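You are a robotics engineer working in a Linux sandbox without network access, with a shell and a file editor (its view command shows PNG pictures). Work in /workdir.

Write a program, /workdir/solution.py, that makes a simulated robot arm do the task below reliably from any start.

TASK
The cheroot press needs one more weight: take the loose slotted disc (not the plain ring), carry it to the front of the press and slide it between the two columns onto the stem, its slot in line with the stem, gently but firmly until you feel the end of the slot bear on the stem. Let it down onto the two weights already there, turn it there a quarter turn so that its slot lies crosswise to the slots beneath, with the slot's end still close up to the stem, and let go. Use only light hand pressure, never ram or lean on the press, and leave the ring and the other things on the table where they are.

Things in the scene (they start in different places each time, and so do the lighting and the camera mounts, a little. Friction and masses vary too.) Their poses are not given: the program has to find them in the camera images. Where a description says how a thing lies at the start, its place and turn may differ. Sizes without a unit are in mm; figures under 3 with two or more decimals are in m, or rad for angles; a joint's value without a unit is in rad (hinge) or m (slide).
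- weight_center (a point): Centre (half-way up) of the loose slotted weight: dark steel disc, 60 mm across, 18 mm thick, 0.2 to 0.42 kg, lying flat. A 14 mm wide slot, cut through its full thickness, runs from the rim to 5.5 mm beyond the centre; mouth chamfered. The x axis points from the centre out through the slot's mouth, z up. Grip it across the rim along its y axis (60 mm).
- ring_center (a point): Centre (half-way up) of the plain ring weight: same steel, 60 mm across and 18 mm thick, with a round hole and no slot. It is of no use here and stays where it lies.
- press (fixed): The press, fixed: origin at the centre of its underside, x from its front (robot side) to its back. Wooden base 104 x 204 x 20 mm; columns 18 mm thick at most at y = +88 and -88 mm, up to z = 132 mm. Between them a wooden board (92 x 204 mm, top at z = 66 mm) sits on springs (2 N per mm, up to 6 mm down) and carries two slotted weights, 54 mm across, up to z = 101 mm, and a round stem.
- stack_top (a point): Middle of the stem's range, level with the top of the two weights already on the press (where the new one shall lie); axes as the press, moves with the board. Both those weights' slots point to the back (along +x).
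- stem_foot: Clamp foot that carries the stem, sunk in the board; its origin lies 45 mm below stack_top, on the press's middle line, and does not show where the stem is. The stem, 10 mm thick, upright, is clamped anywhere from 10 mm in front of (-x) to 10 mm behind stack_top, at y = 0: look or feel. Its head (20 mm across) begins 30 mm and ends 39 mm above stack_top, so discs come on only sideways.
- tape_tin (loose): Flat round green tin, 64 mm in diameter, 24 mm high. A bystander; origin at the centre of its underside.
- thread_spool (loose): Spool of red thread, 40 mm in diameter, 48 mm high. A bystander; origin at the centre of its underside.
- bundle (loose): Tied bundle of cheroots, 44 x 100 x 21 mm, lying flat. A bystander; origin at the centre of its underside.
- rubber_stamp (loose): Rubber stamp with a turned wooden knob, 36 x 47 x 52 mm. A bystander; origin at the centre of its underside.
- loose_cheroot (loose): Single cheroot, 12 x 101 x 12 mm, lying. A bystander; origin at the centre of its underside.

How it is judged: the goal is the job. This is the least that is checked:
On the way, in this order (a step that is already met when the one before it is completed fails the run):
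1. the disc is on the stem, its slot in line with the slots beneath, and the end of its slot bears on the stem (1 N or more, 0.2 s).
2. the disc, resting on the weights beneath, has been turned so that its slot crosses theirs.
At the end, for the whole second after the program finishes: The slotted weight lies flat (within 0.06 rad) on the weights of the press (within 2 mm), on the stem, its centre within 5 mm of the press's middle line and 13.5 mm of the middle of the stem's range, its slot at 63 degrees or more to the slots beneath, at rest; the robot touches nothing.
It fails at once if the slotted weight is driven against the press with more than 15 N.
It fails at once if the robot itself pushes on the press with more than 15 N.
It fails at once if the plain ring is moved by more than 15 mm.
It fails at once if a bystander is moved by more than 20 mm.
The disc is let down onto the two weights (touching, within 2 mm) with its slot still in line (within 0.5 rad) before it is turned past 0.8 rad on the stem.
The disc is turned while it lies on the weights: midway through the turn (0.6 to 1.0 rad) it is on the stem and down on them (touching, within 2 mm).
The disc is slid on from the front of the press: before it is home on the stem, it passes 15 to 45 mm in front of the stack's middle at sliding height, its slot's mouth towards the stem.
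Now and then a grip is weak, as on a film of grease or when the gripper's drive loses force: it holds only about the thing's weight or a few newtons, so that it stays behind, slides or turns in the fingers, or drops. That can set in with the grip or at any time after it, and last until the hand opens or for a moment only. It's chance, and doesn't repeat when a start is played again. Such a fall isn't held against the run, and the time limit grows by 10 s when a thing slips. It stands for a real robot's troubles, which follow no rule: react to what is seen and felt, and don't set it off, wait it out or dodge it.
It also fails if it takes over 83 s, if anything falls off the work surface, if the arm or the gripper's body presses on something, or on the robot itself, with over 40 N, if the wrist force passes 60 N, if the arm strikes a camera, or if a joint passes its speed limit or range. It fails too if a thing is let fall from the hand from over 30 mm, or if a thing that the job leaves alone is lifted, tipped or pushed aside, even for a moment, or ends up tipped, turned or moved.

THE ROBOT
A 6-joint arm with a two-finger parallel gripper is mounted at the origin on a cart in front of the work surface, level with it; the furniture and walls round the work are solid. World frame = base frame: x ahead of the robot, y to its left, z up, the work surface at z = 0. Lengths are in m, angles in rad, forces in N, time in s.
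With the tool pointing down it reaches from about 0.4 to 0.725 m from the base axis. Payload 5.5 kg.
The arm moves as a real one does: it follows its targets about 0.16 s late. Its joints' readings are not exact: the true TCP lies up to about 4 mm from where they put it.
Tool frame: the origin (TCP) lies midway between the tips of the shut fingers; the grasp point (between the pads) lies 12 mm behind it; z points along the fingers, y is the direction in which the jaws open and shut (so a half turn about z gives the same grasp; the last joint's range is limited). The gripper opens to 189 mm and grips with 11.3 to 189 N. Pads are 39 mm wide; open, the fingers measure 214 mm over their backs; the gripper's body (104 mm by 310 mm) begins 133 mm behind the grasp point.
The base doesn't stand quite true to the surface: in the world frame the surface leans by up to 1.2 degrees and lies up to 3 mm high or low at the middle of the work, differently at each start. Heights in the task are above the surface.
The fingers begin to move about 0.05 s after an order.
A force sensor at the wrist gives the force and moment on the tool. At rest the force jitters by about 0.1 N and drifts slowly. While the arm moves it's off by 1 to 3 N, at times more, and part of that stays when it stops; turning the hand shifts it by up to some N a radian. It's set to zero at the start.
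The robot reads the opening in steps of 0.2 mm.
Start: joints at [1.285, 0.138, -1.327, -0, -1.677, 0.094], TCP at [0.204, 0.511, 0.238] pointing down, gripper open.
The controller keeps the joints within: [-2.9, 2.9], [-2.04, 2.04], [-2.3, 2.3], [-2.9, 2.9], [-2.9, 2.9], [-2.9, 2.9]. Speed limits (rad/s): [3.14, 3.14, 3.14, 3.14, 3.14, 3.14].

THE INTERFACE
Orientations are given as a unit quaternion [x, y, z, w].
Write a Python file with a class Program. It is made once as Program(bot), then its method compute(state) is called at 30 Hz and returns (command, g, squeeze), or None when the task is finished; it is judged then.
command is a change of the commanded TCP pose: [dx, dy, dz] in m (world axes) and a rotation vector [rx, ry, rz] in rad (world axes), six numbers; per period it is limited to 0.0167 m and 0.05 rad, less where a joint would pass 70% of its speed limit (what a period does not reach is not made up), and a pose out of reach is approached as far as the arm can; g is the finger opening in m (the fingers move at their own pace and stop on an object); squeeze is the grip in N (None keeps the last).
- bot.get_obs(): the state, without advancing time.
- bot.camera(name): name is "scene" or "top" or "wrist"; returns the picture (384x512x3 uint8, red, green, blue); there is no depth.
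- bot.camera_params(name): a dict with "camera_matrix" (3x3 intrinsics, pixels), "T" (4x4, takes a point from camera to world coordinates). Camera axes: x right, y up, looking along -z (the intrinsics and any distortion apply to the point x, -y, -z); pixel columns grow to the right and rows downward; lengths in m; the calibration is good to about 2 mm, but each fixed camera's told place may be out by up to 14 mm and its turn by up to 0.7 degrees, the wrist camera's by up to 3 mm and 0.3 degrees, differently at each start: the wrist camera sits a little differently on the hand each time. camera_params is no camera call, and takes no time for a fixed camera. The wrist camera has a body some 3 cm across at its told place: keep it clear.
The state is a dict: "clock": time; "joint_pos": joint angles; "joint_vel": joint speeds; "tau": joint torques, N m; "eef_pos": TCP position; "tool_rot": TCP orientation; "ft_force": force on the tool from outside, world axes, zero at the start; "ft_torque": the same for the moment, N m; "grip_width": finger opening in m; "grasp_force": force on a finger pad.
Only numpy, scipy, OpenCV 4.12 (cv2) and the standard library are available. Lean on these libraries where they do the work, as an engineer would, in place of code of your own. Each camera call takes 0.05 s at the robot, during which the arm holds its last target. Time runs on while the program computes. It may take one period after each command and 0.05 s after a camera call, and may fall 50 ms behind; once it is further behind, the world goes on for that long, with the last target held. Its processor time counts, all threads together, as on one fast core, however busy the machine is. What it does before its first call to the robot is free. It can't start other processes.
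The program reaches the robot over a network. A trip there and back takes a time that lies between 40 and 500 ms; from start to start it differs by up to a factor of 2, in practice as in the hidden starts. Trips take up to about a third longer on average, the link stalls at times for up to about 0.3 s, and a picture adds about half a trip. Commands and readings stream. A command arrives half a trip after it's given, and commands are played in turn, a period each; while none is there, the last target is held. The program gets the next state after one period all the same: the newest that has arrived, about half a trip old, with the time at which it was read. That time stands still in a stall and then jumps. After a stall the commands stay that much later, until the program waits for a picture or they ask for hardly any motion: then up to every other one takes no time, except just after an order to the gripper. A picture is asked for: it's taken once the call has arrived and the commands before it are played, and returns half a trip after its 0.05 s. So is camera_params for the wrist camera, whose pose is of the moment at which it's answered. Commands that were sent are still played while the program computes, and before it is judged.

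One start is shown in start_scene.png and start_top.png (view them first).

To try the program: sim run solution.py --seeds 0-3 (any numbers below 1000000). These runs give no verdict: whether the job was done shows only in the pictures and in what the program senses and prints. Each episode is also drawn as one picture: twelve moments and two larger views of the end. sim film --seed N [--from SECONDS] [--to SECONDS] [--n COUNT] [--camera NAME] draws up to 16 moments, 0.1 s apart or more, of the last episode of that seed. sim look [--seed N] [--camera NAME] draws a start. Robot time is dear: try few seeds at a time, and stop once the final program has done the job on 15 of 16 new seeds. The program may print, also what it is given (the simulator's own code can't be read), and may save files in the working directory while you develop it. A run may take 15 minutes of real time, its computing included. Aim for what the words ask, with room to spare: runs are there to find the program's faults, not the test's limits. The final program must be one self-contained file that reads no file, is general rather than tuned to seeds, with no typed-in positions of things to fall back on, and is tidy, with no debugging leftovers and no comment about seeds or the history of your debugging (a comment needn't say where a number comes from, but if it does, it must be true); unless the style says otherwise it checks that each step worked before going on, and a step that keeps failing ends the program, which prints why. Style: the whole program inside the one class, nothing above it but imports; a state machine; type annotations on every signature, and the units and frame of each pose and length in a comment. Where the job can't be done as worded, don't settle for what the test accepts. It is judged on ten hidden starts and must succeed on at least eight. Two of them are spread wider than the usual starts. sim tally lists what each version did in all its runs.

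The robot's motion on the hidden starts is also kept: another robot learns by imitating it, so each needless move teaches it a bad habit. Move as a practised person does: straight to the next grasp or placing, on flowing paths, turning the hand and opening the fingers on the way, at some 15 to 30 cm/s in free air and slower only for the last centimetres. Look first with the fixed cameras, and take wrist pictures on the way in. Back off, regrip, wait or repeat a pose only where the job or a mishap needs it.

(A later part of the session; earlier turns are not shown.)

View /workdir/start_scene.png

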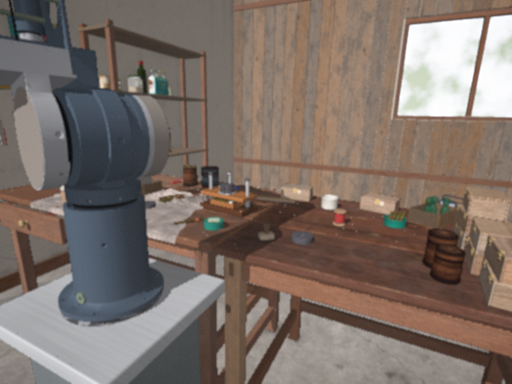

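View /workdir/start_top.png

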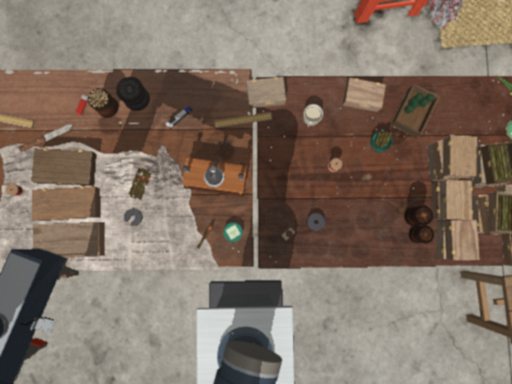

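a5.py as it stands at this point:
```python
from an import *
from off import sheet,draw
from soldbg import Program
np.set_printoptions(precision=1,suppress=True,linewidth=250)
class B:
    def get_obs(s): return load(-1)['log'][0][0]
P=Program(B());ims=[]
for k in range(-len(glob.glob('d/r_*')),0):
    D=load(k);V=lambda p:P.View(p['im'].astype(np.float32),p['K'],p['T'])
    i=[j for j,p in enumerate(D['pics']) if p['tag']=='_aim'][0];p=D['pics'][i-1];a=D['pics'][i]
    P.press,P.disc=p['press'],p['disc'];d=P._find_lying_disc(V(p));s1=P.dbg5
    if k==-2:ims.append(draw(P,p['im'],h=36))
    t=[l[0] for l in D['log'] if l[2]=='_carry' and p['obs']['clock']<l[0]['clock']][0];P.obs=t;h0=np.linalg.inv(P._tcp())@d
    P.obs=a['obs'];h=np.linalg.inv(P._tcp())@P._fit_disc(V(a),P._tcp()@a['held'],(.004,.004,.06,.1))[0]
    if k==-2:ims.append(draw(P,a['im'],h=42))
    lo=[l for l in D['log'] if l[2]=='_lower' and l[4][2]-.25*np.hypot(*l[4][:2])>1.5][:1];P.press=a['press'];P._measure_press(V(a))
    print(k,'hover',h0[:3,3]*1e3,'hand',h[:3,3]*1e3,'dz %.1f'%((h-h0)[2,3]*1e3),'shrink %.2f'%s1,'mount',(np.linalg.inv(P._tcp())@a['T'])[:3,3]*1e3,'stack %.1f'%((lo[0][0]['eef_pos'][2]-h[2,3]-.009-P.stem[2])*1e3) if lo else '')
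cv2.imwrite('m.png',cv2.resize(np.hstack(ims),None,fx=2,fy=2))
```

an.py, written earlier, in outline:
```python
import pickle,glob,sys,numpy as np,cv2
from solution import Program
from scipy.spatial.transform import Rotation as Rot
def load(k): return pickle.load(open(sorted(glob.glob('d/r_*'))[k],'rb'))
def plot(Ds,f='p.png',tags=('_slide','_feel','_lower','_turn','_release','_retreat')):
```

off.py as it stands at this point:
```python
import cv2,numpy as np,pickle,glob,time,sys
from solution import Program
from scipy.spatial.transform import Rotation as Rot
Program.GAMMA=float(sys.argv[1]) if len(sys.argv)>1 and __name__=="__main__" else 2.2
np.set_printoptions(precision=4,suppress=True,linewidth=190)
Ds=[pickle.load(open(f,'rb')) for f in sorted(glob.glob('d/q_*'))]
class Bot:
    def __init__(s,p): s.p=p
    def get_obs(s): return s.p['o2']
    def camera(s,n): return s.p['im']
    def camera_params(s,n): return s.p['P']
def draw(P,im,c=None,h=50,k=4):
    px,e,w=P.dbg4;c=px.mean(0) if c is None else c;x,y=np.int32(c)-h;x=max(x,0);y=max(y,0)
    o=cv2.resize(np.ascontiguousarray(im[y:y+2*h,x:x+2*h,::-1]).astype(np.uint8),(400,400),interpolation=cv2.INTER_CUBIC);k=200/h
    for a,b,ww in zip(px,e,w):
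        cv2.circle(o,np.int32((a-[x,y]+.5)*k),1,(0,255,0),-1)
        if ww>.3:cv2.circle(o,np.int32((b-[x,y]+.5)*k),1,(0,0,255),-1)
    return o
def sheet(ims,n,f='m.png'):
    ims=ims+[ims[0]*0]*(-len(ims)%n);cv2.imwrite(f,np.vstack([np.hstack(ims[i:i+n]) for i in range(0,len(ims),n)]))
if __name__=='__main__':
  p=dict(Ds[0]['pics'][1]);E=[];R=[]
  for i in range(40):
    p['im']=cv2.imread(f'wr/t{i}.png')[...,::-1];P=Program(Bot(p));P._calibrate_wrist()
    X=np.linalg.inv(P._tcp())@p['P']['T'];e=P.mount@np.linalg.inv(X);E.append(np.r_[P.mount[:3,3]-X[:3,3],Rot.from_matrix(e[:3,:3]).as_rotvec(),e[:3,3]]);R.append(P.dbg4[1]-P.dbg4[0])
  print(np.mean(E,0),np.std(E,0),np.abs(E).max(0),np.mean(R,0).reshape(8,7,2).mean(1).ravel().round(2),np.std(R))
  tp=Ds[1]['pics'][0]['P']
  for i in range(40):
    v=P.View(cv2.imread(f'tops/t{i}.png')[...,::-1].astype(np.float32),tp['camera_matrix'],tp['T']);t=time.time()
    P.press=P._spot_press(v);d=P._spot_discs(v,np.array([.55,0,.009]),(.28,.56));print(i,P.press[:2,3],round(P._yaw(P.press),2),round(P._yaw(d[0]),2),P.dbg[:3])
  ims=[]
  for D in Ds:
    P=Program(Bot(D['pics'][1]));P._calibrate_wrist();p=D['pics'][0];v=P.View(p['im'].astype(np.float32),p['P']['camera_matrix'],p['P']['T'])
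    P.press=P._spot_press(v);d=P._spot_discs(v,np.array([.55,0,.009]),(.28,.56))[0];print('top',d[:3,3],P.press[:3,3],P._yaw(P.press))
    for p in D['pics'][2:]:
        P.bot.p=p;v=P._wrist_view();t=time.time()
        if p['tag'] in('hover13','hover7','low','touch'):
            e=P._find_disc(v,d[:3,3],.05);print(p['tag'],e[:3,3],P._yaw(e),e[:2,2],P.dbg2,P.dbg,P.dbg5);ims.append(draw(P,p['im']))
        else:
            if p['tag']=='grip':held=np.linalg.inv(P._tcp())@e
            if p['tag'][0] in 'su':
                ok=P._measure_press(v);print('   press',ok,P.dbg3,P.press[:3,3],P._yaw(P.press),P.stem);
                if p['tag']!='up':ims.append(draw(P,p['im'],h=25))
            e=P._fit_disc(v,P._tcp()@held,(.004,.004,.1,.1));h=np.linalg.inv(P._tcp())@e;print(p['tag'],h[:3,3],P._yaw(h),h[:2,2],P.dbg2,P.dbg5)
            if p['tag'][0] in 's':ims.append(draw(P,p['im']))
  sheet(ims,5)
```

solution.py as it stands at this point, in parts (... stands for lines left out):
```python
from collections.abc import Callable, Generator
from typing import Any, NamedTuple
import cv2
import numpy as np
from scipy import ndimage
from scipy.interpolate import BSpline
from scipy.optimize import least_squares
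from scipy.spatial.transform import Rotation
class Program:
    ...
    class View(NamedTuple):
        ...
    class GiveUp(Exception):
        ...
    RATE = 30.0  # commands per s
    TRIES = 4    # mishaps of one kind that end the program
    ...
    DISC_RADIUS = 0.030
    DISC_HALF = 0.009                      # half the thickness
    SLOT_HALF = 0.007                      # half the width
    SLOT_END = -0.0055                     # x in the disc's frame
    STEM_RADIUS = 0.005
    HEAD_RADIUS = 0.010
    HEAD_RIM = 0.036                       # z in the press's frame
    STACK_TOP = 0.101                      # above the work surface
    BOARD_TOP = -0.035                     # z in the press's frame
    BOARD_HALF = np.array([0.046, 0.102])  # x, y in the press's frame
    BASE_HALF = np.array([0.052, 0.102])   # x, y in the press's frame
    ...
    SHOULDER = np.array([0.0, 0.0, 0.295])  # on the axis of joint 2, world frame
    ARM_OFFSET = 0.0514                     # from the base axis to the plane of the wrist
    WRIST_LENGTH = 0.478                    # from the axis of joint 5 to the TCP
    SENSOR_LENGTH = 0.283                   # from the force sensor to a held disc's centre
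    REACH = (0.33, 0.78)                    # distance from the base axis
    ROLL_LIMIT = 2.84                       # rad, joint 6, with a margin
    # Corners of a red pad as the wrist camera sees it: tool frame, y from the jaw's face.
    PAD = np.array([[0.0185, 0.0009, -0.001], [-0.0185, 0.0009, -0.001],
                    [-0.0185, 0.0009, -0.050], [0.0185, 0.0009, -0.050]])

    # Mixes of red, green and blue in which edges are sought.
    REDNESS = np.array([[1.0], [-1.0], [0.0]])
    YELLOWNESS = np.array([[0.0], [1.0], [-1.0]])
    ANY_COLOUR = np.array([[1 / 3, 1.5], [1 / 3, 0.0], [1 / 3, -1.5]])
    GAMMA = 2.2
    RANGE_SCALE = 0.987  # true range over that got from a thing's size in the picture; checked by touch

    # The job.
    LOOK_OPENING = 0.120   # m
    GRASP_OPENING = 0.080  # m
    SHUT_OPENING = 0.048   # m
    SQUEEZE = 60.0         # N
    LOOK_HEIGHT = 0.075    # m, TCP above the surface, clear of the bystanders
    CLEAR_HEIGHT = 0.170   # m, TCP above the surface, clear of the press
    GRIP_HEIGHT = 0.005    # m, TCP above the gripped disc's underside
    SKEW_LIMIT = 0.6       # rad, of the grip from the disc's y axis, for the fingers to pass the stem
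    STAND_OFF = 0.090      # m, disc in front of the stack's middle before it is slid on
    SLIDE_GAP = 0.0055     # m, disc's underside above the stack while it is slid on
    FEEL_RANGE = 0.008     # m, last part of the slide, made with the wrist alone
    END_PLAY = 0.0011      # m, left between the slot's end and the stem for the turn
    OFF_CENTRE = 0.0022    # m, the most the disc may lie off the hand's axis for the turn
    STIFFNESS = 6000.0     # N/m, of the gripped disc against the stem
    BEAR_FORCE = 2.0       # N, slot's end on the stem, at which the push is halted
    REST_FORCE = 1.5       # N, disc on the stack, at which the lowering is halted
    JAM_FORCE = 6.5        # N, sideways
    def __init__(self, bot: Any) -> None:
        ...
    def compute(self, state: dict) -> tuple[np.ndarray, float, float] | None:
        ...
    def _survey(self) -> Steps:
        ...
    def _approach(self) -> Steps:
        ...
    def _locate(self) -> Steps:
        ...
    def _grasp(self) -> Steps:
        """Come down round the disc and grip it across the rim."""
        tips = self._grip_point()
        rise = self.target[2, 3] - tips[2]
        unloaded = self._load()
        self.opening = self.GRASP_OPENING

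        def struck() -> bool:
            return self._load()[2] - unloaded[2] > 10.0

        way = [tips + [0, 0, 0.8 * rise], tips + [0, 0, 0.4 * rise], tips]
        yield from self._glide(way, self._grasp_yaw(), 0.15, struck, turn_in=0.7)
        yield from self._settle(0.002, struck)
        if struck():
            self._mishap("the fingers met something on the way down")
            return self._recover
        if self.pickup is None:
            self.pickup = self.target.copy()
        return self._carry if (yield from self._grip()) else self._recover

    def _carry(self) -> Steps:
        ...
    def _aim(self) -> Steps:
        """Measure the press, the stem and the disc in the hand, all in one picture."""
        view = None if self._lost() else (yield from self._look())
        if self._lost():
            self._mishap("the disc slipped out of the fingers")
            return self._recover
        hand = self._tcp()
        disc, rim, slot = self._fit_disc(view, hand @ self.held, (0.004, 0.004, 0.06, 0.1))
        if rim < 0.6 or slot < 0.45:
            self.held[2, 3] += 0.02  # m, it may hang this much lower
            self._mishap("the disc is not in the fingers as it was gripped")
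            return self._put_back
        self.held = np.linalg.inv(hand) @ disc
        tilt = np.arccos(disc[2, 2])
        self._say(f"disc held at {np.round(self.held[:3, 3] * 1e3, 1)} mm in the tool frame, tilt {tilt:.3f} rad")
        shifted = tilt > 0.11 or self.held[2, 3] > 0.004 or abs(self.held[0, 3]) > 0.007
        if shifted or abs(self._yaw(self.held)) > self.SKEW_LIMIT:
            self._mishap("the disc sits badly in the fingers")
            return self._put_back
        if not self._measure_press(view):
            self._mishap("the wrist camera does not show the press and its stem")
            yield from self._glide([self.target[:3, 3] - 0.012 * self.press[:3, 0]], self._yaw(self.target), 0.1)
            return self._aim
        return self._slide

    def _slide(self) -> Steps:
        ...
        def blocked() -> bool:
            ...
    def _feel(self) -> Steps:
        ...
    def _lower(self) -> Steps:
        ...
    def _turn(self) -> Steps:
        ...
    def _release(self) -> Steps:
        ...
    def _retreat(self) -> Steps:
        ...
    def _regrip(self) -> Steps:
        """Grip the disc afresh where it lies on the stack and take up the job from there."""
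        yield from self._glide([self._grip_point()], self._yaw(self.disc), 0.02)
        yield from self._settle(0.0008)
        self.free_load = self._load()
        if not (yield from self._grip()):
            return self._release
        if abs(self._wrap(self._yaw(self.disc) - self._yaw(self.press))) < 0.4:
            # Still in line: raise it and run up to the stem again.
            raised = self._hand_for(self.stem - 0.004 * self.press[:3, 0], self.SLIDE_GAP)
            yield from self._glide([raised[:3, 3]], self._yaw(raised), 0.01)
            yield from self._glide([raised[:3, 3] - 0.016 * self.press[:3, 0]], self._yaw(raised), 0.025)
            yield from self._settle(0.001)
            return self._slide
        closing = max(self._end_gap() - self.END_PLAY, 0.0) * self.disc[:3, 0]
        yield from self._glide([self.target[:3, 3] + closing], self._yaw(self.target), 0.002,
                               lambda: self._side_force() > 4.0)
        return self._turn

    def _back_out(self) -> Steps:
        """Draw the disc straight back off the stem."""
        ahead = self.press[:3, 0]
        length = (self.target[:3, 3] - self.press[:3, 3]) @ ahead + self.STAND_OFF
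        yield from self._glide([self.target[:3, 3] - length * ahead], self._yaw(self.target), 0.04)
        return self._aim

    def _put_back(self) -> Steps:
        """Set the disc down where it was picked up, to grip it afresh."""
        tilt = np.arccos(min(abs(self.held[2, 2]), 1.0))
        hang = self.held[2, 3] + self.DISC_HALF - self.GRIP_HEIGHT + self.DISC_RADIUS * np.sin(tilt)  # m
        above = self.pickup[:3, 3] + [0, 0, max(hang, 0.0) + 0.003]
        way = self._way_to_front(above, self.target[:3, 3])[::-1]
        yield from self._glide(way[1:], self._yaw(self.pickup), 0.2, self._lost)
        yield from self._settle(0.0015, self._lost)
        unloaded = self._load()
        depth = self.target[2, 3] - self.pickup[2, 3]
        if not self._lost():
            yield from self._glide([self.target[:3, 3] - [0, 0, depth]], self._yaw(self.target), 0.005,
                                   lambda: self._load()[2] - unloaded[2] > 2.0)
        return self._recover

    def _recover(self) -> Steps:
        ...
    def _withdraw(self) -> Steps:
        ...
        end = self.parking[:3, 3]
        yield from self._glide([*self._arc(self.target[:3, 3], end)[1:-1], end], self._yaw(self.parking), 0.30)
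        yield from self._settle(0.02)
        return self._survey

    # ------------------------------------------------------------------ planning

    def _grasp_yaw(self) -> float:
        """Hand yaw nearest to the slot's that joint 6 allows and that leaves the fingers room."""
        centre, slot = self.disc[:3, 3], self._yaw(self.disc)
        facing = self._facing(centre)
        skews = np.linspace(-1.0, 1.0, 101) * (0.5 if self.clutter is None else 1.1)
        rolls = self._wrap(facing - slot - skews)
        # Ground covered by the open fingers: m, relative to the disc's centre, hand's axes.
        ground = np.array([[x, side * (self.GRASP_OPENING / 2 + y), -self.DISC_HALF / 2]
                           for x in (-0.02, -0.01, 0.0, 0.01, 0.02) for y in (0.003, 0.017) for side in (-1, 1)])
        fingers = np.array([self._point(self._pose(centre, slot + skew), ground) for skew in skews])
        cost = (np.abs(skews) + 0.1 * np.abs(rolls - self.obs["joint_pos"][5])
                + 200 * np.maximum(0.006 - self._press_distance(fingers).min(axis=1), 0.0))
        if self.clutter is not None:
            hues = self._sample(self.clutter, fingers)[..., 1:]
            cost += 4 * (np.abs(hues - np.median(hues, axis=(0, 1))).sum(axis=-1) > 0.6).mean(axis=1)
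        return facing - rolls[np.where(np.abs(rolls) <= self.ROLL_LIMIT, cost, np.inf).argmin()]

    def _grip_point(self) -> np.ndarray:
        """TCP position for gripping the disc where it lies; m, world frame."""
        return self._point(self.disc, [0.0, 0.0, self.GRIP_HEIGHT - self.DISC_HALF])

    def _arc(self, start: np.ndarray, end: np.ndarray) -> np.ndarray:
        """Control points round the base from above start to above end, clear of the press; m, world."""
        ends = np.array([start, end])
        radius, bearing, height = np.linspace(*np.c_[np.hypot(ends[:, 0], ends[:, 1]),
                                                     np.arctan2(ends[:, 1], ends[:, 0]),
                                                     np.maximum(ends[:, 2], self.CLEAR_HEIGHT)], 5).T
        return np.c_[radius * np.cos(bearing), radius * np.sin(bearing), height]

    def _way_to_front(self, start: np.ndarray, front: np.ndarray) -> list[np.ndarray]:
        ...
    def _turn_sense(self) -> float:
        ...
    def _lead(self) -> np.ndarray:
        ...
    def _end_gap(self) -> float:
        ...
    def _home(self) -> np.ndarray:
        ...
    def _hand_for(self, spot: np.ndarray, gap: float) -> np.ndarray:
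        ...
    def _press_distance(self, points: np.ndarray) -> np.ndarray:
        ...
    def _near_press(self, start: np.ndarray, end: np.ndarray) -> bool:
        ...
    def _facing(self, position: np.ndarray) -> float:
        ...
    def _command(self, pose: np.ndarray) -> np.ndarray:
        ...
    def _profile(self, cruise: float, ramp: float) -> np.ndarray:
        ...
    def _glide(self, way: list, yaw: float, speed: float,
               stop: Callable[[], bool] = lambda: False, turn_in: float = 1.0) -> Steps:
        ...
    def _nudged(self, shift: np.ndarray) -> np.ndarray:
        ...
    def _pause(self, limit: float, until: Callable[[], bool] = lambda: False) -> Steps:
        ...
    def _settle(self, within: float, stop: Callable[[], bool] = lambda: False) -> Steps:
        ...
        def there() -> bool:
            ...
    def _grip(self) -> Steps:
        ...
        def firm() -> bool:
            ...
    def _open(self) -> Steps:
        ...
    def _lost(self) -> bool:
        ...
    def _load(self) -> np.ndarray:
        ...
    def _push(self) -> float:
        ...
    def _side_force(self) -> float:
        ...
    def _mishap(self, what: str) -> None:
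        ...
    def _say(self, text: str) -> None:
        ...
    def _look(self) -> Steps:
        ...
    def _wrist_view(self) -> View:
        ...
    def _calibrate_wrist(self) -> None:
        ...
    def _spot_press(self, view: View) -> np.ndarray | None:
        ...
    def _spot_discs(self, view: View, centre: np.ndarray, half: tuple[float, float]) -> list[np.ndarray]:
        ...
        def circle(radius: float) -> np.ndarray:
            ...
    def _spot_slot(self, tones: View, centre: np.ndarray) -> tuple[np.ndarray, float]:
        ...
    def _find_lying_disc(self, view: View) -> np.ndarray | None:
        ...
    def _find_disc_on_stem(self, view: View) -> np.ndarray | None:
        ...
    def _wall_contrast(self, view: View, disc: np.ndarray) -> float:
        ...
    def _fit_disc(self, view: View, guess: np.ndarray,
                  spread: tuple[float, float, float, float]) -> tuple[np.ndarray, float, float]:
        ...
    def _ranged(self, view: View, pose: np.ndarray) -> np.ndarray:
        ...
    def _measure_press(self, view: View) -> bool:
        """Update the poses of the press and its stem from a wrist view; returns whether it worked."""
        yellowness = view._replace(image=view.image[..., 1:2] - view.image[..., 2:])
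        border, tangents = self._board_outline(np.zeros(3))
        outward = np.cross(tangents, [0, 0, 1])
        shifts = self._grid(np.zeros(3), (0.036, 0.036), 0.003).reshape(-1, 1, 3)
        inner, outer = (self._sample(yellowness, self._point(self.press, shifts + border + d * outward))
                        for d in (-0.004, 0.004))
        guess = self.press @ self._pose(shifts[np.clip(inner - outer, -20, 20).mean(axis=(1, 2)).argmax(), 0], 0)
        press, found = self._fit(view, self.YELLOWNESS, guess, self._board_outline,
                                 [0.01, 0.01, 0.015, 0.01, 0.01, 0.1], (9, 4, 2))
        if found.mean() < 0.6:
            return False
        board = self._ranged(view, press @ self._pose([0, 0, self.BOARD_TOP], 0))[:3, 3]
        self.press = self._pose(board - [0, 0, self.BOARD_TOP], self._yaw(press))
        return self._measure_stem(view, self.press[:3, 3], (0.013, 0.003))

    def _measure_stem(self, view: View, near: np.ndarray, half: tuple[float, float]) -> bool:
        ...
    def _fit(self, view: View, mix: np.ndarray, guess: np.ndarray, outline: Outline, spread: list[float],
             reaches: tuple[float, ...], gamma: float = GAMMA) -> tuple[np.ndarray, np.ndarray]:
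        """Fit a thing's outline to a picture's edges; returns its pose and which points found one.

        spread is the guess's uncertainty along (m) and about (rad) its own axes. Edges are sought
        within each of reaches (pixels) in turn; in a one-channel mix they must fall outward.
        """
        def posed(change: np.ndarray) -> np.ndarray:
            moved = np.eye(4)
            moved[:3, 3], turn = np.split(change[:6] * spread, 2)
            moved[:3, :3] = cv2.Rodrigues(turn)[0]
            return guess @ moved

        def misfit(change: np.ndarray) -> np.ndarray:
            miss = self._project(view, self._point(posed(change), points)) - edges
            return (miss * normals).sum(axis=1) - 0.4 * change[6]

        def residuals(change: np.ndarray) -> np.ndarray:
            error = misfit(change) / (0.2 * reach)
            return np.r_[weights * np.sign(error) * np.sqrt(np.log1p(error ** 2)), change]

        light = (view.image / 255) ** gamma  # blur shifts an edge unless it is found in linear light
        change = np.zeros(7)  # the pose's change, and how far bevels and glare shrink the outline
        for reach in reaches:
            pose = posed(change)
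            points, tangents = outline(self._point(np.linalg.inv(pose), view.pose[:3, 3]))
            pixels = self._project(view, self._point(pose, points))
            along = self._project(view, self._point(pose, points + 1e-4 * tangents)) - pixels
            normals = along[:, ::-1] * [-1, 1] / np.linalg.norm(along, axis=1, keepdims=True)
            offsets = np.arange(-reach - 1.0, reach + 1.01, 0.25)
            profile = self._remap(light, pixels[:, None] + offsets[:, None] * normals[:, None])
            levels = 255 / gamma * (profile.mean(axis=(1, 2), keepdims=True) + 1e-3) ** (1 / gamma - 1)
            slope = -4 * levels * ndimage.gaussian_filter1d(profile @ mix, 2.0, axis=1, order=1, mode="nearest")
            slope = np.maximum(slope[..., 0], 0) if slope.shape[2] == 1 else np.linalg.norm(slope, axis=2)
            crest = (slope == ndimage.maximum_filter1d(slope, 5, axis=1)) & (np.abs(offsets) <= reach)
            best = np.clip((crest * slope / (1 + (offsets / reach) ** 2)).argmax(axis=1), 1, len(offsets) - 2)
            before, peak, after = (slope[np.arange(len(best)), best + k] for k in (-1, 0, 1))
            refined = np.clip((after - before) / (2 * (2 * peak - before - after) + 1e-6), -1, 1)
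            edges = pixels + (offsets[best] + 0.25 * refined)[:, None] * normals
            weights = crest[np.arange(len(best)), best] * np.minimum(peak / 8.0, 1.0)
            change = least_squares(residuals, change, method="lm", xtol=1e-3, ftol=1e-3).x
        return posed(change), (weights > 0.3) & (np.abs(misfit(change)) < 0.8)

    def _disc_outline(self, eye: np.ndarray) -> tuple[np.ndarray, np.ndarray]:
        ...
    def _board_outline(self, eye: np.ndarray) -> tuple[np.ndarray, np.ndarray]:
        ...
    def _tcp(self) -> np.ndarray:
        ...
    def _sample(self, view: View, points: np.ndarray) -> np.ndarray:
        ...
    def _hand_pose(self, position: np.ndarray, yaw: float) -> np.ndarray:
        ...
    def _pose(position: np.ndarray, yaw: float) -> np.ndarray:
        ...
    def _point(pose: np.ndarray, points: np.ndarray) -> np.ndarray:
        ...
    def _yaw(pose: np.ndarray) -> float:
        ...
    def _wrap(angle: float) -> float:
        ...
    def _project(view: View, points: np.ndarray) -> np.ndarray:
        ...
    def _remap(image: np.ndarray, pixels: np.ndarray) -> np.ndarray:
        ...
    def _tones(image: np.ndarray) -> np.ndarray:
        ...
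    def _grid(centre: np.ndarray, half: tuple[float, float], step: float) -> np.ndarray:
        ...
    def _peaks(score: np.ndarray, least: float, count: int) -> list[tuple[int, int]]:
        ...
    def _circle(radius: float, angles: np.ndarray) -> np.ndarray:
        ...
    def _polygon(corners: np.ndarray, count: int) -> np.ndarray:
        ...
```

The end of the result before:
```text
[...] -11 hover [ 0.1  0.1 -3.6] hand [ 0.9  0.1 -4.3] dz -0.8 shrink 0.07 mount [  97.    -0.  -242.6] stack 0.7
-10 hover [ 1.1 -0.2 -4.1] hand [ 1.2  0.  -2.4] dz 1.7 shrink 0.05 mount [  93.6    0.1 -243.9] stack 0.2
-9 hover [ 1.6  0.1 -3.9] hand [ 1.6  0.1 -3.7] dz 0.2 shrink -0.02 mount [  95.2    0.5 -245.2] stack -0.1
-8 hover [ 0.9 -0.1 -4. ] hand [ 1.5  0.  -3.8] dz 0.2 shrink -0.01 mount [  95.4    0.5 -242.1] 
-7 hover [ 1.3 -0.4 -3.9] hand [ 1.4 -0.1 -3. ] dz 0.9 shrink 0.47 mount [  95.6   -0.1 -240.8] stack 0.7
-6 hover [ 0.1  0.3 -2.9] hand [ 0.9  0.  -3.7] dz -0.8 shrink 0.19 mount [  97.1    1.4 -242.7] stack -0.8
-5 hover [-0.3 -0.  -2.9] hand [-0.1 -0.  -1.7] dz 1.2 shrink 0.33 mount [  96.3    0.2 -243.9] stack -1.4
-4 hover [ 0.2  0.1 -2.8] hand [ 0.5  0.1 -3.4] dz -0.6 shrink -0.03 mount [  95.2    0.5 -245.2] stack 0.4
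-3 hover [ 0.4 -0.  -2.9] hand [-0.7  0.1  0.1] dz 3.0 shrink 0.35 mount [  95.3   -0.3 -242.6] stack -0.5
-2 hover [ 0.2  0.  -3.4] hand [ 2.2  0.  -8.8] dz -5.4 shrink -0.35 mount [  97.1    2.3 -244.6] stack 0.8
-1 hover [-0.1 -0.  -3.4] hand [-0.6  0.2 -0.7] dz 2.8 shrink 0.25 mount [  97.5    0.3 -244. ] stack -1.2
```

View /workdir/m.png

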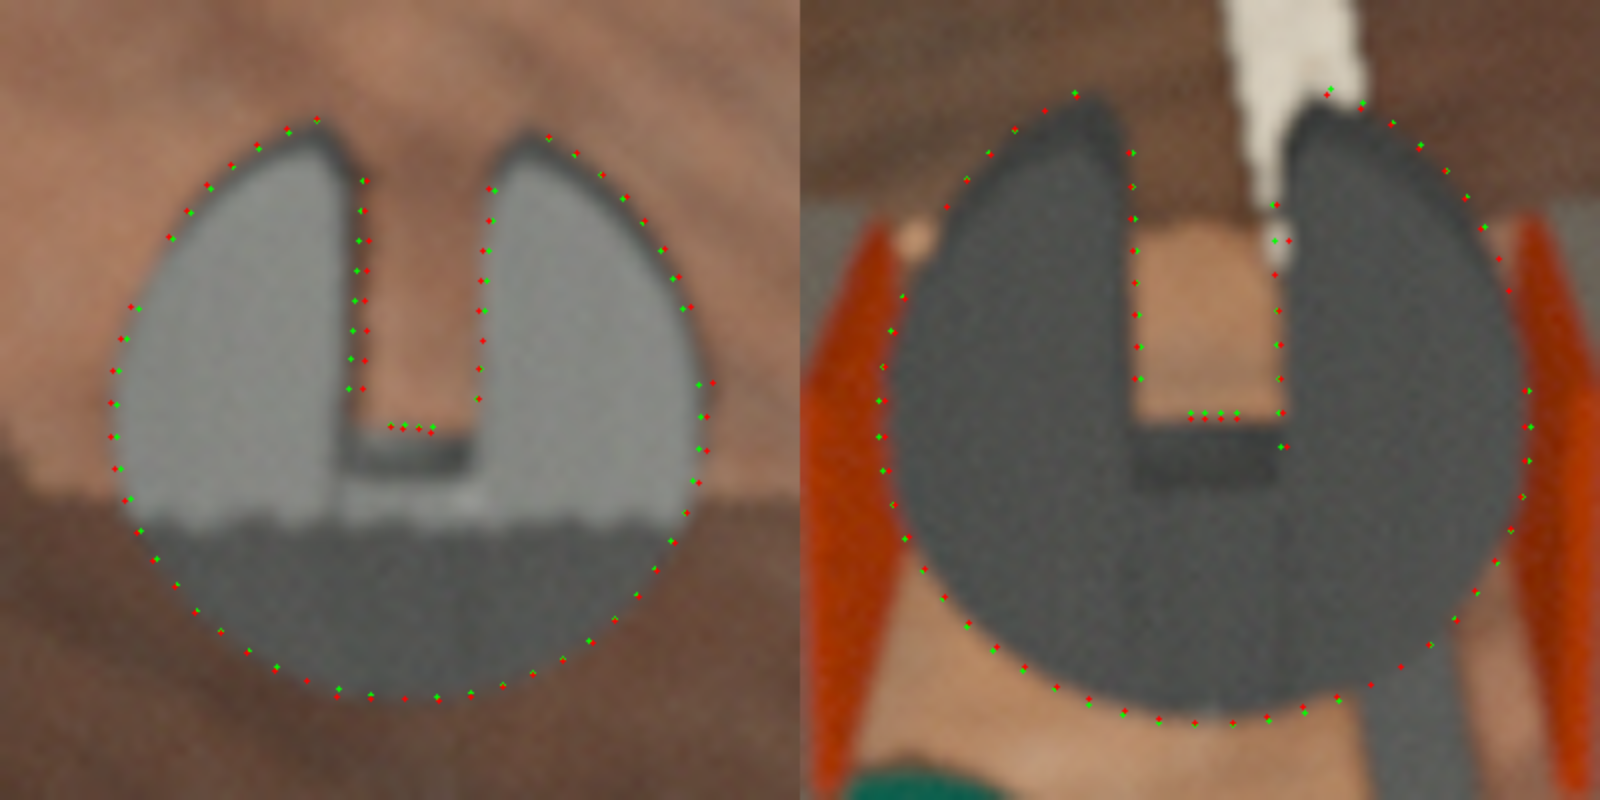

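```bash
cd /workdir; python3 - <<'E'
s=open('/workdir/solution.py').read()
def between(a,b,new):
    global s
    i=s.index(a);j=s.index(b,i);s=s[:i]+new+s[j:]
def rep(a,b):
    global s
    assert a in s,a
    s=s.replace(a,b)
rep('change = least_squares(residuals, change, method="lm", xtol=1e-3, ftol=1e-3).x','change = least_squares(residuals, change, bounds=([-np.inf] * 6 + [0.0], np.inf),\n                                   xtol=1e-3, ftol=1e-3).x')
rep("        change = np.zeros(7)  # the pose's change, and how far bevels and glare shrink the outline\n","        # Fitted: the pose's change and how far bevels and glare shrink the outline, over their spreads.\n        change = np.r_[np.zeros(6), 0.5]\n")
between("    def _grasp_yaw","    def _grip_point",'''    def _grasp_yaw(self) -> float:
        """Hand yaw nearest to the slot's that joint 6 allows and that leaves the fingers room.

        A dropped disc may have to be taken at any angle, and then set down and gripped afresh.
        """
        centre, slot = self.disc[:3, 3], self._yaw(self.disc)
        facing = self._facing(centre)
        skews = 0.02 * (np.arange(-25, 26) if self.clutter is None else np.arange(-157, 158))
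        rolls = self._wrap(facing - slot - skews)
        # Ground covered by the open fingers: m, from the disc's centre, in the hand's axes.
        ground = np.array([[x, side * (self.GRASP_OPENING / 2 + y), -self.DISC_HALF / 2]
                           for x in np.linspace(-0.02, 0.02, 5) for y in (0.003, 0.017) for side in (-1, 1)])
        fingers = np.array([self._point(self._pose(centre, slot + skew), ground) for skew in skews])
        room = self._press_distance(fingers).min(axis=1)  # m
        cost = (np.where(np.abs(skews) <= 0.5, np.abs(skews), 1.0) + 0.1 * np.abs(rolls - self.obs["joint_pos"][5])
                + 400 * np.maximum(0.007 - room, 0.0))
        if self.clutter is not None:
            hues = self._sample(self.clutter, fingers)[..., 1:]
            cost += 5 * (np.abs(hues - np.median(hues, axis=(0, 1))).sum(axis=-1) > 0.6).mean(axis=1)
        best = np.where(np.abs(rolls) <= self.ROLL_LIMIT, cost, np.inf).argmin()
        if self.clutter is not None and room[best] < 0:
            raise self.GiveUp("the disc has fallen where the press leaves the fingers no room")
        return facing - rolls[best]

''')
rep('''        return self._carry if (yield from self._grip()) else self._recover
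''','''        if not (yield from self._grip()):
            return self._recover
        return self._carry if abs(self._yaw(self.held)) < self.SKEW_LIMIT else self._put_back
''')
rep('''        shifted = tilt > 0.11 or self.held[2, 3] > 0.004 or abs(self.held[0, 3]) > 0.007
        if shifted or abs(self._yaw(self.held)) > self.SKEW_LIMIT:
            self._mishap("the disc sits badly in the fingers")''','''        if tilt > 0.11 or self.held[2, 3] > 0.004 or abs(self.held[0, 3]) > 0.007:
            self._mishap("the disc has shifted in the fingers")''')
rep('''        way = self._way_to_front(above, self.target[:3, 3])[::-1]
        yield from self._glide(way[1:], ''','''        front = self._point(self.press, [-self.STAND_OFF, 0, 0.015])
        way = self._way_to_front(self.target[:3, 3], front)[1:-1] + self._way_to_front(above, front)[-2::-1]
        yield from self._glide(way, ''')
rep('''        self.held = np.linalg.inv(hand) @ disc
''','''        self.held = np.linalg.inv(hand) @ disc
''')
rep("    def _put_back(self) -> Steps:\n        \"\"\"Set the disc down where it was picked up, to grip it afresh.\"\"\"\n","    def _put_back(self) -> Steps:\n        \"\"\"Set the disc down where it was first picked up, to grip it afresh.\"\"\"\n        self._mishap(\"the disc has to be set down and gripped afresh\")\n")
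open('/workdir/solution.py','w').write(s)
E
sed 's/        return posed(change), (w/        self.dbg4=(pixels,edges,weights);self.dbg5=.4*change[6]\n&/' solution.py > soldbg.py; python3 a5.py
cat > a6.py <<'E'
from off import *
P=Program(Bot(Ds[0]['pics'][1]));tp=Ds[1]['pics'][0]['P'];P._calibrate_wrist();out=[]
for i in range(40):
    v=P.View(cv2.imread(f'tops/t{i}.png')[...,::-1].astype(np.float32),tp['camera_matrix'],tp['T'])
    P.press=P._spot_press(v);d=P._spot_discs(v,np.array([.55,0,.009]),(.28,.56));out.append(d[0][:2,3].round(2))
print(*out)
E
python3 a6.py; (cat solution.py tail.py fB.py; echo "STATE='_slide';N=1") > dbgC.py; sim run dbgC.py --seeds 13,14,18
```

```text
-13 hover [ 0.5 -0.  -3.6] hand [ 1.   0.1 -4.6] dz -1.0 shrink 0.46 mount [  96.6    2.  -242.8] stack 0.5
-12 hover [ 0.  -0.2 -3.8] hand [ 1.3 -0.1 -5.1] dz -1.3 shrink 0.41 mount [  97.3   -0.1 -243.3] stack -2.2
-11 hover [ 0.1  0.1 -3.6] hand [ 0.9  0.1 -4.3] dz -0.7 shrink 0.07 mount [  97.    -0.  -242.6] stack 0.7
-10 hover [ 1.  -0.2 -4.1] hand [ 1.2  0.  -2.4] dz 1.7 shrink 0.05 mount [  93.6    0.1 -243.9] stack 0.2
-9 hover [ 1.7  0.1 -4. ] hand [ 1.6  0.1 -3.7] dz 0.4 shrink 0.00 mount [  95.2    0.5 -245.2] stack -0.1
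-8 hover [ 0.9 -0.1 -4. ] hand [ 1.5  0.  -3.8] dz 0.2 shrink 0.00 mount [  95.4    0.5 -242.1] 
-7 hover [ 1.3 -0.4 -3.9] hand [ 1.4 -0.1 -3. ] dz 0.9 shrink 0.47 mount [  95.6   -0.1 -240.8] stack 0.7
-6 hover [ 0.1  0.3 -2.9] hand [ 0.9  0.  -3.6] dz -0.7 shrink 0.19 mount [  97.1    1.4 -242.7] stack -0.9
-5 hover [-0.2 -0.  -2.9] hand [-0.1 -0.  -1.7] dz 1.2 shrink 0.33 mount [  96.3    0.2 -243.9] stack -1.5
-4 hover [ 0.3  0.1 -3.1] hand [ 0.5  0.1 -3.4] dz -0.4 shrink 0.00 mount [  95.2    0.5 -245.2] stack 0.4
-3 hover [ 0.4 -0.  -2.9] hand [-0.6  0.1  0. ] dz 2.9 shrink 0.35 mount [  95.3   -0.3 -242.6] stack -0.5
-2 hover [ 1.5 -0.  -7.5] hand [ 2.2  0.  -8.8] dz -1.3 shrink 0.00 mount [  97.1    2.3 -244.6] stack 0.9
-1 hover [-0.1 -0.  -3.4] hand [-0.6  0.2 -0.6] dz 2.8 shrink 0.25 mount [  97.5    0.3 -244. ] stack -1.3
[ 0.52 -0.25] [0.45 0.33] [0.51 0.39] [ 0.57 -0.33] [ 0.46 -0.28] [ 0.39 -0.29] [0.42 0.26] [0.51 0.25] [ 0.42 -0.34] [0.38 0.4 ] [ 0.4 -0.3] [ 0.37 -0.24] [0.53 0.34] [ 0.49 -0.2 ] [0.55 0.39] [ 0.38 -0.28] [0.53 0.35] [0.56 0.31] [0.4  0.31] [0.38 0.26] [0.43 0.27] [ 0.48 -0.27] [0.43 0.22] [0.58 0.35] [ 0.46 -0.23] [ 0.36 -0.26] [0.42 0.21] [0.47 0.41] [ 0.36 -0.25] [ 0.44 -0.2 ] [ 0.44 -0.31] [0.5  0.28] [ 0.5  -0.31] [ 0.44 -0.2 ] [0.51 0.33] [0.4 0.4] [0.5  0.23] [ 0.51 -0.25] [0.46 0.38] [0.42 0.38]
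seed 13: ran (35.4 s, 0.22 s of it while the program computed)
  peaks (forces smoothed over 0.04 s; joint_speed as a share of its limit): {'wrist_N': 11.84, 'joint_speed': 0.39}
  printed:
       fit [1. 1.] [ 453.9 -203.1    8.9]
       fit [0.94 0.95] [423.7  41.1 117.7]
      8.3 s: disc held at [ 0.4 -0.  -3.5] mm in the tool frame, tilt 0.051 rad
      8.7 s: the disc slipped out of the fingers
       fit [0.92 1.  ] [428.5  11.8  11.2]
       fit [0.94 1.  ] [428.9  11.5  11.5]
     12.8 s: the disc has to be set down and gripped afresh
       fit [0.94 0.9 ] [ 454.3 -203.2   10.6]
       fit [0.98 0.95] [ 453.7 -202.3    9.1]
       fit [0.92 0.95] [428.3  33.8 119. ]
     25.6 s: disc held at [ 0.4  0.1 -3.1] mm in the tool frame, tilt 0.070 rad
     29.3 s: the slot's end bears with 5.5 N, 0.0 mm past its expected place
     30.8 s: the disc rests on the stack, let down 2.1 mm below its expected top
    /workdir/d/r_1799219114702951002.pkl reaction 0.28
       fit [0.81 0.55] [511.   23.2 109. ]
     33.2 s: the slot lies at 90 deg to those beneath, its end 0.6 mm from the stem
     34.0 s: done
    /workdir/d/r_1799219114702951002.pkl reaction 0.28
seed 14: ran (30.63 s, 0.32 s of it while the program computed)
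  peaks (forces smoothed over 0.04 s; joint_speed as a share of its limit): {'wrist_N': 7.1, 'joint_speed': 0.44}
  printed:
       fit [0.94 0.8 ] [563.2 370.1   4. ]
       fit [0.98 1.  ] [588.2 -74.3 116.3]
      8.0 s: disc held at [ 0.4  0.1 -4.6] mm in the tool frame, tilt 0.025 rad
      8.0 s: the wrist camera does not show the press and its stem
       fit [1. 1.] [576.7 -76.7 116.8]
      9.0 s: disc held at [ 0.6  0.2 -4.7] mm in the tool frame, tilt 0.036 rad
      9.0 s: the wrist camera does not show the press and its stem
       fit [1. 1.] [565.1 -79.3 117. ]
     10.0 s: disc held at [ 0.7  0.1 -5. ] mm in the tool frame, tilt 0.034 rad
     10.4 s: the disc slipped out of the fingers
       fit [0.79 0.75] [ 579.6 -108.5   12. ]
       fit [0.9 0.8] [ 579.9 -109.1   10.7]
       fit [0.98 0.95] [583.4 -75.6 113.9]
     17.5 s: disc held at [-0.1  0.2  0.7] mm in the tool frame, tilt 0.142 rad
     17.5 s: the disc has shifted in the fingers
     17.5 s: the disc has to be set down and gripped afresh
       fit [1.  0.8] [563.1 371.    8.2]
       fit [0.96 1.  ] [582.9 -74.9 115.3]
     28.2 s: disc held at [-0.2  0.2 -0.5] mm in the tool frame, tilt 0.031 rad
     28.2 s: the wrist camera does not show the press and its stem
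       fit [0.98 1.  ] [571.2 -77.2 115.5]
     29.2 s: disc held at [-0.2  0.2 -0.4] mm in the tool frame, tilt 0.031 rad
     29.2 s: the wrist camera does not show the press and its stem
     29.2 s: giving up: the wrist camera does not show the press and its stem (4 times)
    /workdir/d/r_1799219114819926795.pkl reaction 0.28
seed 18: ran (36.07 s, 0.28 s of it while the program computed)
  peaks (forces smoothed over 0.04 s; joint_speed as a share of its limit): {'wrist_N': 6.71, 'joint_speed': 0.45}
  printed:
       fit [1.   0.95] [384.2 309.4  10.8]
       fit [0.98 0.95] [417.5 -25.1 115.6]
      7.4 s: disc held at [-1.2  0.1 -0.6] mm in the tool frame, tilt 0.029 rad
      7.8 s: the disc slipped out of the fingers
       fit [0.77 0.7 ] [417.2 -81.   13.3]
       fit [0.69 0.55] [418.7 -81.2  13.7]
       fit [0.85 0.95] [418.1 -30.6 123.2]
     14.2 s: disc held at [-0.5  0.1 -8.5] mm in the tool frame, tilt 0.352 rad
     14.2 s: the disc has shifted in the fingers
     14.2 s: the disc has to be set down and gripped afresh
       fit [1. 1.] [385.5 311.1   9.9]
       fit [0.94 0.95] [418.5 -30.  117.5]
     25.6 s: disc held at [ 0.2  0.1 -2.6] mm in the tool frame, tilt 0.024 rad
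     29.9 s: the slot's end bears with 5.5 N, 0.8 mm past its expected place
     31.4 s: the disc rests on the stack, let down 2.2 mm below its expected top
    /workdir/d/r_1799219114779656306.pkl reaction 0.28
       fit [0.83 0.55] [515.5 -52.8 109.8]
     33.8 s: the slot lies at 90 deg to those beneath, its end 1.0 mm from the stem
     34.7 s: done
    /workdir/d/r_1799219114779656306.pkl reaction 0.28
seed 13 drawn, picture: /workdir/pics/film_20_13.png
seed 14 drawn, picture: /workdir/pics/film_20_14.png
seed 18 drawn, picture: /workdir/pics/film_20_18.png
3 run
```

```bash
cd /workdir; cat > a7.py <<'E'
from an import *
from off import sheet,draw
from soldbg import Program
class B:
    def get_obs(s): return load(-1)['log'][0][0]
P=Program(B());ims=[];f0=P._fit
def fit(*a,**k):
    r=f0(*a,**k);print('%.2f'%r[1].mean(),end=' ')
    if show:
        o=draw(P,p['im'],h=125 if len(r[1])==64 else 25);ims.append(cv2.resize(o,None,fx=1.5,fy=1.5))
    return r
P._fit=fit
for f in sorted(glob.glob('d/r_*')):
    D=pickle.load(open(f,'rb'));n=0
    for p in D['pics']:
        if p['tag']=='_aim':
            n+=1;show='9926795' in f and n<4;P.press=p['press'];P._measure_press(P.View(p['im'].astype(np.float32),p['K'],p['T']));print(np.round((P.press-p['press'])[:3,3]*1e3),end='|')
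    print()
sheet(ims,3)
E
python3 a7.py
```

View /workdir/m.png

```text
0.80 1.00 [ 4. -1. -3.]|
0.88 1.00 [ 5.  5. -1.]|
0.70 0.97 [3. 0. 2.]|
0.78 1.00 [4. 4. 5.]|
0.86 0.91 [3. 2. 2.]|
0.70 1.00 [7. 0. 1.]|
0.94 0.78 [2. 0. 0.]|
0.92 0.81 [ 6. -6. -2.]|
0.73 0.88 [ 7.  1. -2.]|
0.84 0.91 [ 4.  2. -0.]|
0.78 0.97 [ 8.  1. -4.]|
0.81 0.91 [ 1. -5.  2.]|0.81 0.94 [0. 0. 0.]|0.81 0.91 [-0. -0. -0.]|
0.88 1.00 [ 5. -2. -4.]|
0.81 0.97 [ 5. -5.  2.]|0.88 0.97 [ 0. -0. -1.]|
0.86 0.84 [ 0. -2. -0.]|0.67 0.81 [ 0.  0. -2.]|0.86 0.88 [-0. -0.  1.]|
0.44 [0. 0. 0.]|0.52 [0. 0. 0.]|0.62 0.91 [-4. -1.  3.]|0.42 [0. 0. 0.]|0.47 [0. 0. 0.]|0.59 [0. 0. 0.]|
```

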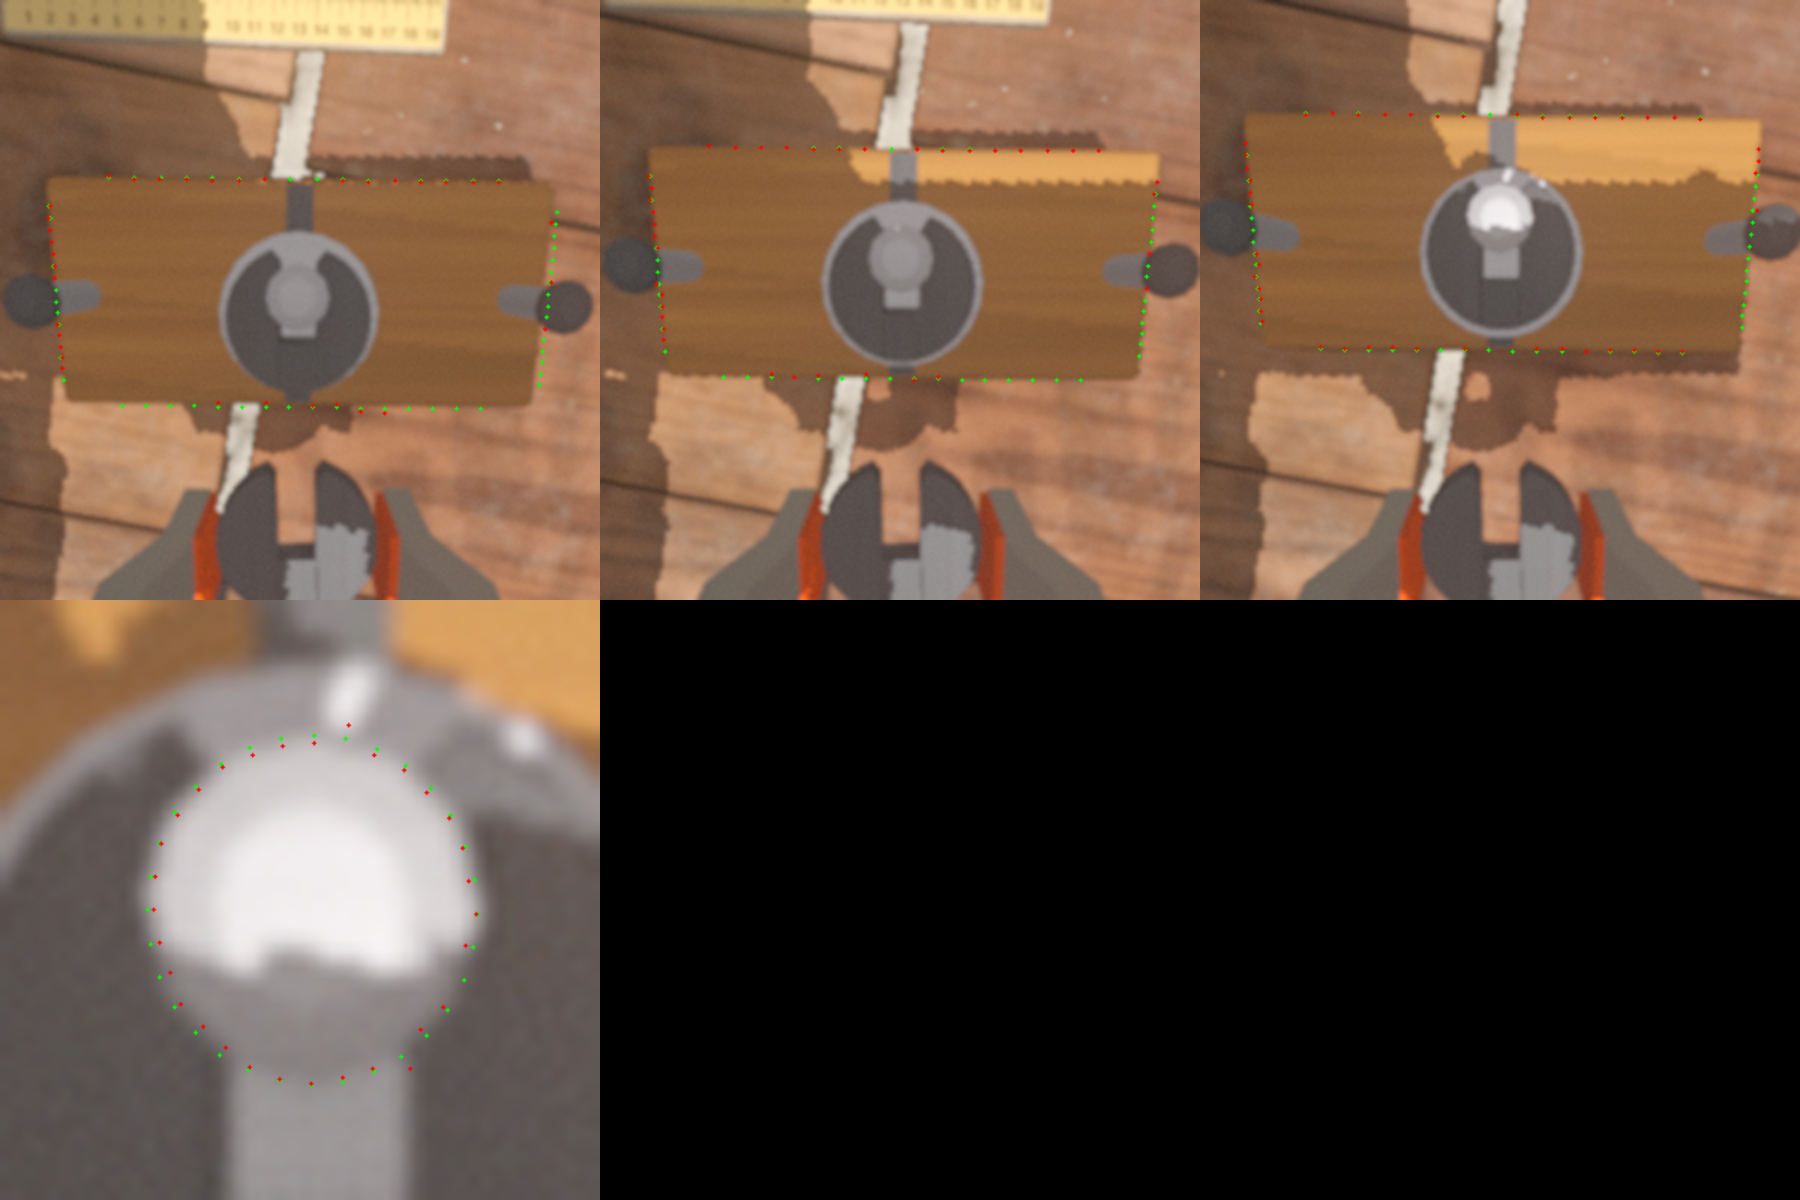

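```bash
cd /workdir; python3 - <<'E'
s=open('/workdir/solution.py').read()
def rep(a,b):
    global s
    assert a in s,a
    s=s.replace(a,b)
rep("yellowness = view._replace(image=view.image[..., 1:2] - view.image[..., 2:])","yellowness = view._replace(image=np.log((view.image[..., 1] + 8) / (view.image[..., 2] + 8)))")
rep("np.clip(inner - outer, -20, 20)","np.clip(inner - outer, -0.2, 0.2)")
rep("YELLOWNESS = np.array([[0.0], [1.0], [-1.0]])","YELLOWNESS = np.array([[0.0], [1.2], [-3.0]])  # above zero on the board, lit or shaded")
open('/workdir/solution.py','w').write(s)
E
sed 's/        return posed(change), (w/        self.dbg4=(pixels,edges,weights);self.dbg5=.4*change[6]\n&/' solution.py > soldbg.py
cat > a7.py <<'E'
from an import *
from soldbg import Program
class B:
    def get_obs(s): return load(-1)['log'][0][0]
P=Program(B());f0=P._fit;fr=[]
def fit(*a,**k):
    r=f0(*a,**k);fr.append((r[1].mean(),P.dbg5));return r
P._fit=fit
for f in sorted(glob.glob('d/r_*')):
    D=pickle.load(open(f,'rb'));n=0
    for p in D['pics']:
        if p['tag']=='_aim':
            for mix in([[0],[1],[-1]],[[0],[1.2],[-3]],[[0],[1.],[-3]],[[-.4],[2.],[-3]],[[1/3,0],[1/3,1.2],[1/3,-3]]):
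                P.YELLOWNESS=np.array(mix,float);fr.clear();P.press=p['press'];P._measure_press(P.View(p['im'].astype(np.float32),p['K'],p['T']));print('%.2f %.1f %6.1f %6.3f'%(*fr[0],P.press[2,3]*1e3,P._yaw(P.press)),end=' | ')
            print()
E
python3 a7.py
```

```text
0.80 1.0   98.2  0.219 | 0.84 0.2   97.6  0.217 | 0.86 0.1   97.3  0.217 | 0.83 0.3   97.5  0.218 | 0.86 0.6   98.5  0.218 | 
0.88 1.0  101.0 -0.211 | 0.94 0.4  100.1 -0.211 | 0.91 0.3   99.9 -0.211 | 0.88 0.4   99.5 -0.211 | 0.91 0.8  100.9 -0.211 | 
0.72 0.5  102.2 -0.247 | 0.81 0.0  102.2 -0.250 | 0.86 0.1  102.8 -0.248 | 0.75 0.2  102.5 -0.249 | 0.83 0.5  103.0 -0.248 | 
0.78 0.9  101.3 -0.115 | 0.91 0.3  101.0 -0.116 | 0.91 0.1  100.7 -0.116 | 0.89 0.3  101.0 -0.116 | 0.91 0.8  102.1 -0.117 | 
0.86 0.7  102.5 -0.216 | 0.89 0.1  102.4 -0.215 | 0.88 0.0  102.3 -0.214 | 0.89 0.3  102.4 -0.216 | 0.88 0.6  103.1 -0.217 | 
0.70 0.5   97.5  0.032 | 0.91 0.2   98.4  0.030 | 0.92 0.1   98.3  0.031 | 0.89 0.2   98.0  0.030 | 0.84 0.1   97.8  0.031 | 
0.94 0.7  102.4 -0.070 | 0.89 0.0  101.6 -0.069 | 0.88 0.0  101.8 -0.068 | 0.88 0.4  102.6 -0.069 | 0.91 0.8  103.6 -0.070 | 
0.92 1.0   98.8  0.069 | 0.91 0.3   97.9  0.069 | 0.91 0.1   97.6  0.068 | 0.88 0.5   98.2  0.069 | 0.92 0.7   99.0  0.070 | 
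0.73 1.0   98.0  0.072 | 0.83 0.3   97.2  0.073 | 0.88 0.1   97.0  0.072 | 0.88 0.2   96.8  0.073 | 0.84 0.8   97.9  0.070 | 
0.84 0.8  102.8 -0.214 | 0.88 0.1  102.2 -0.214 | 0.86 0.0  102.4 -0.214 | 0.89 0.2  102.2 -0.215 | 0.86 0.5  102.9 -0.218 | 
0.78 0.6   97.2  0.129 | 0.94 0.4   98.0  0.131 | 0.91 0.3   97.9  0.131 | 0.91 0.4   97.9  0.131 | 0.94 0.7   98.5  0.130 | 
0.81 0.8  101.2 -0.180 | 0.88 0.3  100.9 -0.183 | 0.86 0.3  101.2 -0.183 | 0.88 0.3  100.3 -0.183 | 0.89 0.7  101.5 -0.184 | 
0.81 0.9  101.7 -0.183 | 0.88 0.2  100.8 -0.181 | 0.86 0.1  100.8 -0.181 | 0.84 0.2  100.4 -0.181 | 0.89 0.6  101.6 -0.183 | 
0.81 0.8  101.3 -0.182 | 0.84 0.3  100.6 -0.185 | 0.81 0.1  100.3 -0.185 | 0.81 0.2  100.1 -0.186 | 0.83 0.6  100.7 -0.185 | 
0.88 0.6   97.9 -0.243 | 0.88 0.4   97.9 -0.243 | 0.89 0.3   97.8 -0.242 | 0.91 0.5   97.8 -0.243 | 0.95 0.6   97.7 -0.244 | 
0.81 1.1  102.6 -0.126 | 0.86 0.3  101.7 -0.126 | 0.86 0.2  101.6 -0.126 | 0.84 0.4  101.7 -0.126 | 0.89 0.4  101.6 -0.126 | 
0.88 0.9  101.8 -0.128 | 0.89 0.1  101.2 -0.127 | 0.88 0.1  101.3 -0.127 | 0.89 0.2  101.0 -0.127 | 0.94 0.3  101.3 -0.127 | 
0.86 0.5  101.6 -0.215 | 0.88 0.0  101.1 -0.218 | 0.86 0.0  101.4 -0.219 | 0.88 0.1  101.2 -0.217 | 0.89 0.5  102.3 -0.216 | 
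0.67 0.1   99.2 -0.216 | 0.88 0.2  102.1 -0.215 | 0.81 0.2  102.3 -0.216 | 0.83 0.3  102.2 -0.216 | 0.94 0.3  101.6 -0.216 | 
0.86 0.7  102.2 -0.216 | 0.89 0.1  101.8 -0.216 | 0.86 0.0  101.9 -0.216 | 0.89 0.2  102.0 -0.216 | 0.86 0.8  103.4 -0.216 | 
0.44 0.1   98.5  0.180 | 0.81 0.0  101.0  0.168 | 0.86 0.0  101.2  0.169 | 0.84 0.0  100.8  0.169 | 0.89 0.0  100.8  0.169 | 
0.52 0.2   98.5  0.180 | 0.83 0.2  102.0  0.174 | 0.80 0.2  101.9  0.174 | 0.84 0.2  101.7  0.173 | 0.86 0.2  101.3  0.172 | 
0.62 0.5  101.4  0.172 | 0.84 0.0  101.0  0.174 | 0.84 0.0  101.3  0.175 | 0.81 0.0  100.7  0.173 | 0.81 0.4  101.9  0.176 | 
0.42 0.0  101.4  0.172 | 0.83 0.0  100.7  0.175 | 0.78 0.0  101.0  0.176 | 0.81 0.0  100.4  0.175 | 0.84 0.0  101.0  0.172 | 
0.47 0.1  101.4  0.172 | 0.84 0.0  100.8  0.172 | 0.81 0.0  101.1  0.173 | 0.83 0.2  101.4  0.171 | 0.84 0.2  101.5  0.170 | 
0.58 0.4  101.4  0.172 | 0.88 0.1  101.2  0.171 | 0.84 0.0  101.2  0.172 | 0.80 0.1  101.2  0.168 | 0.83 0.4  101.8  0.169 |
```

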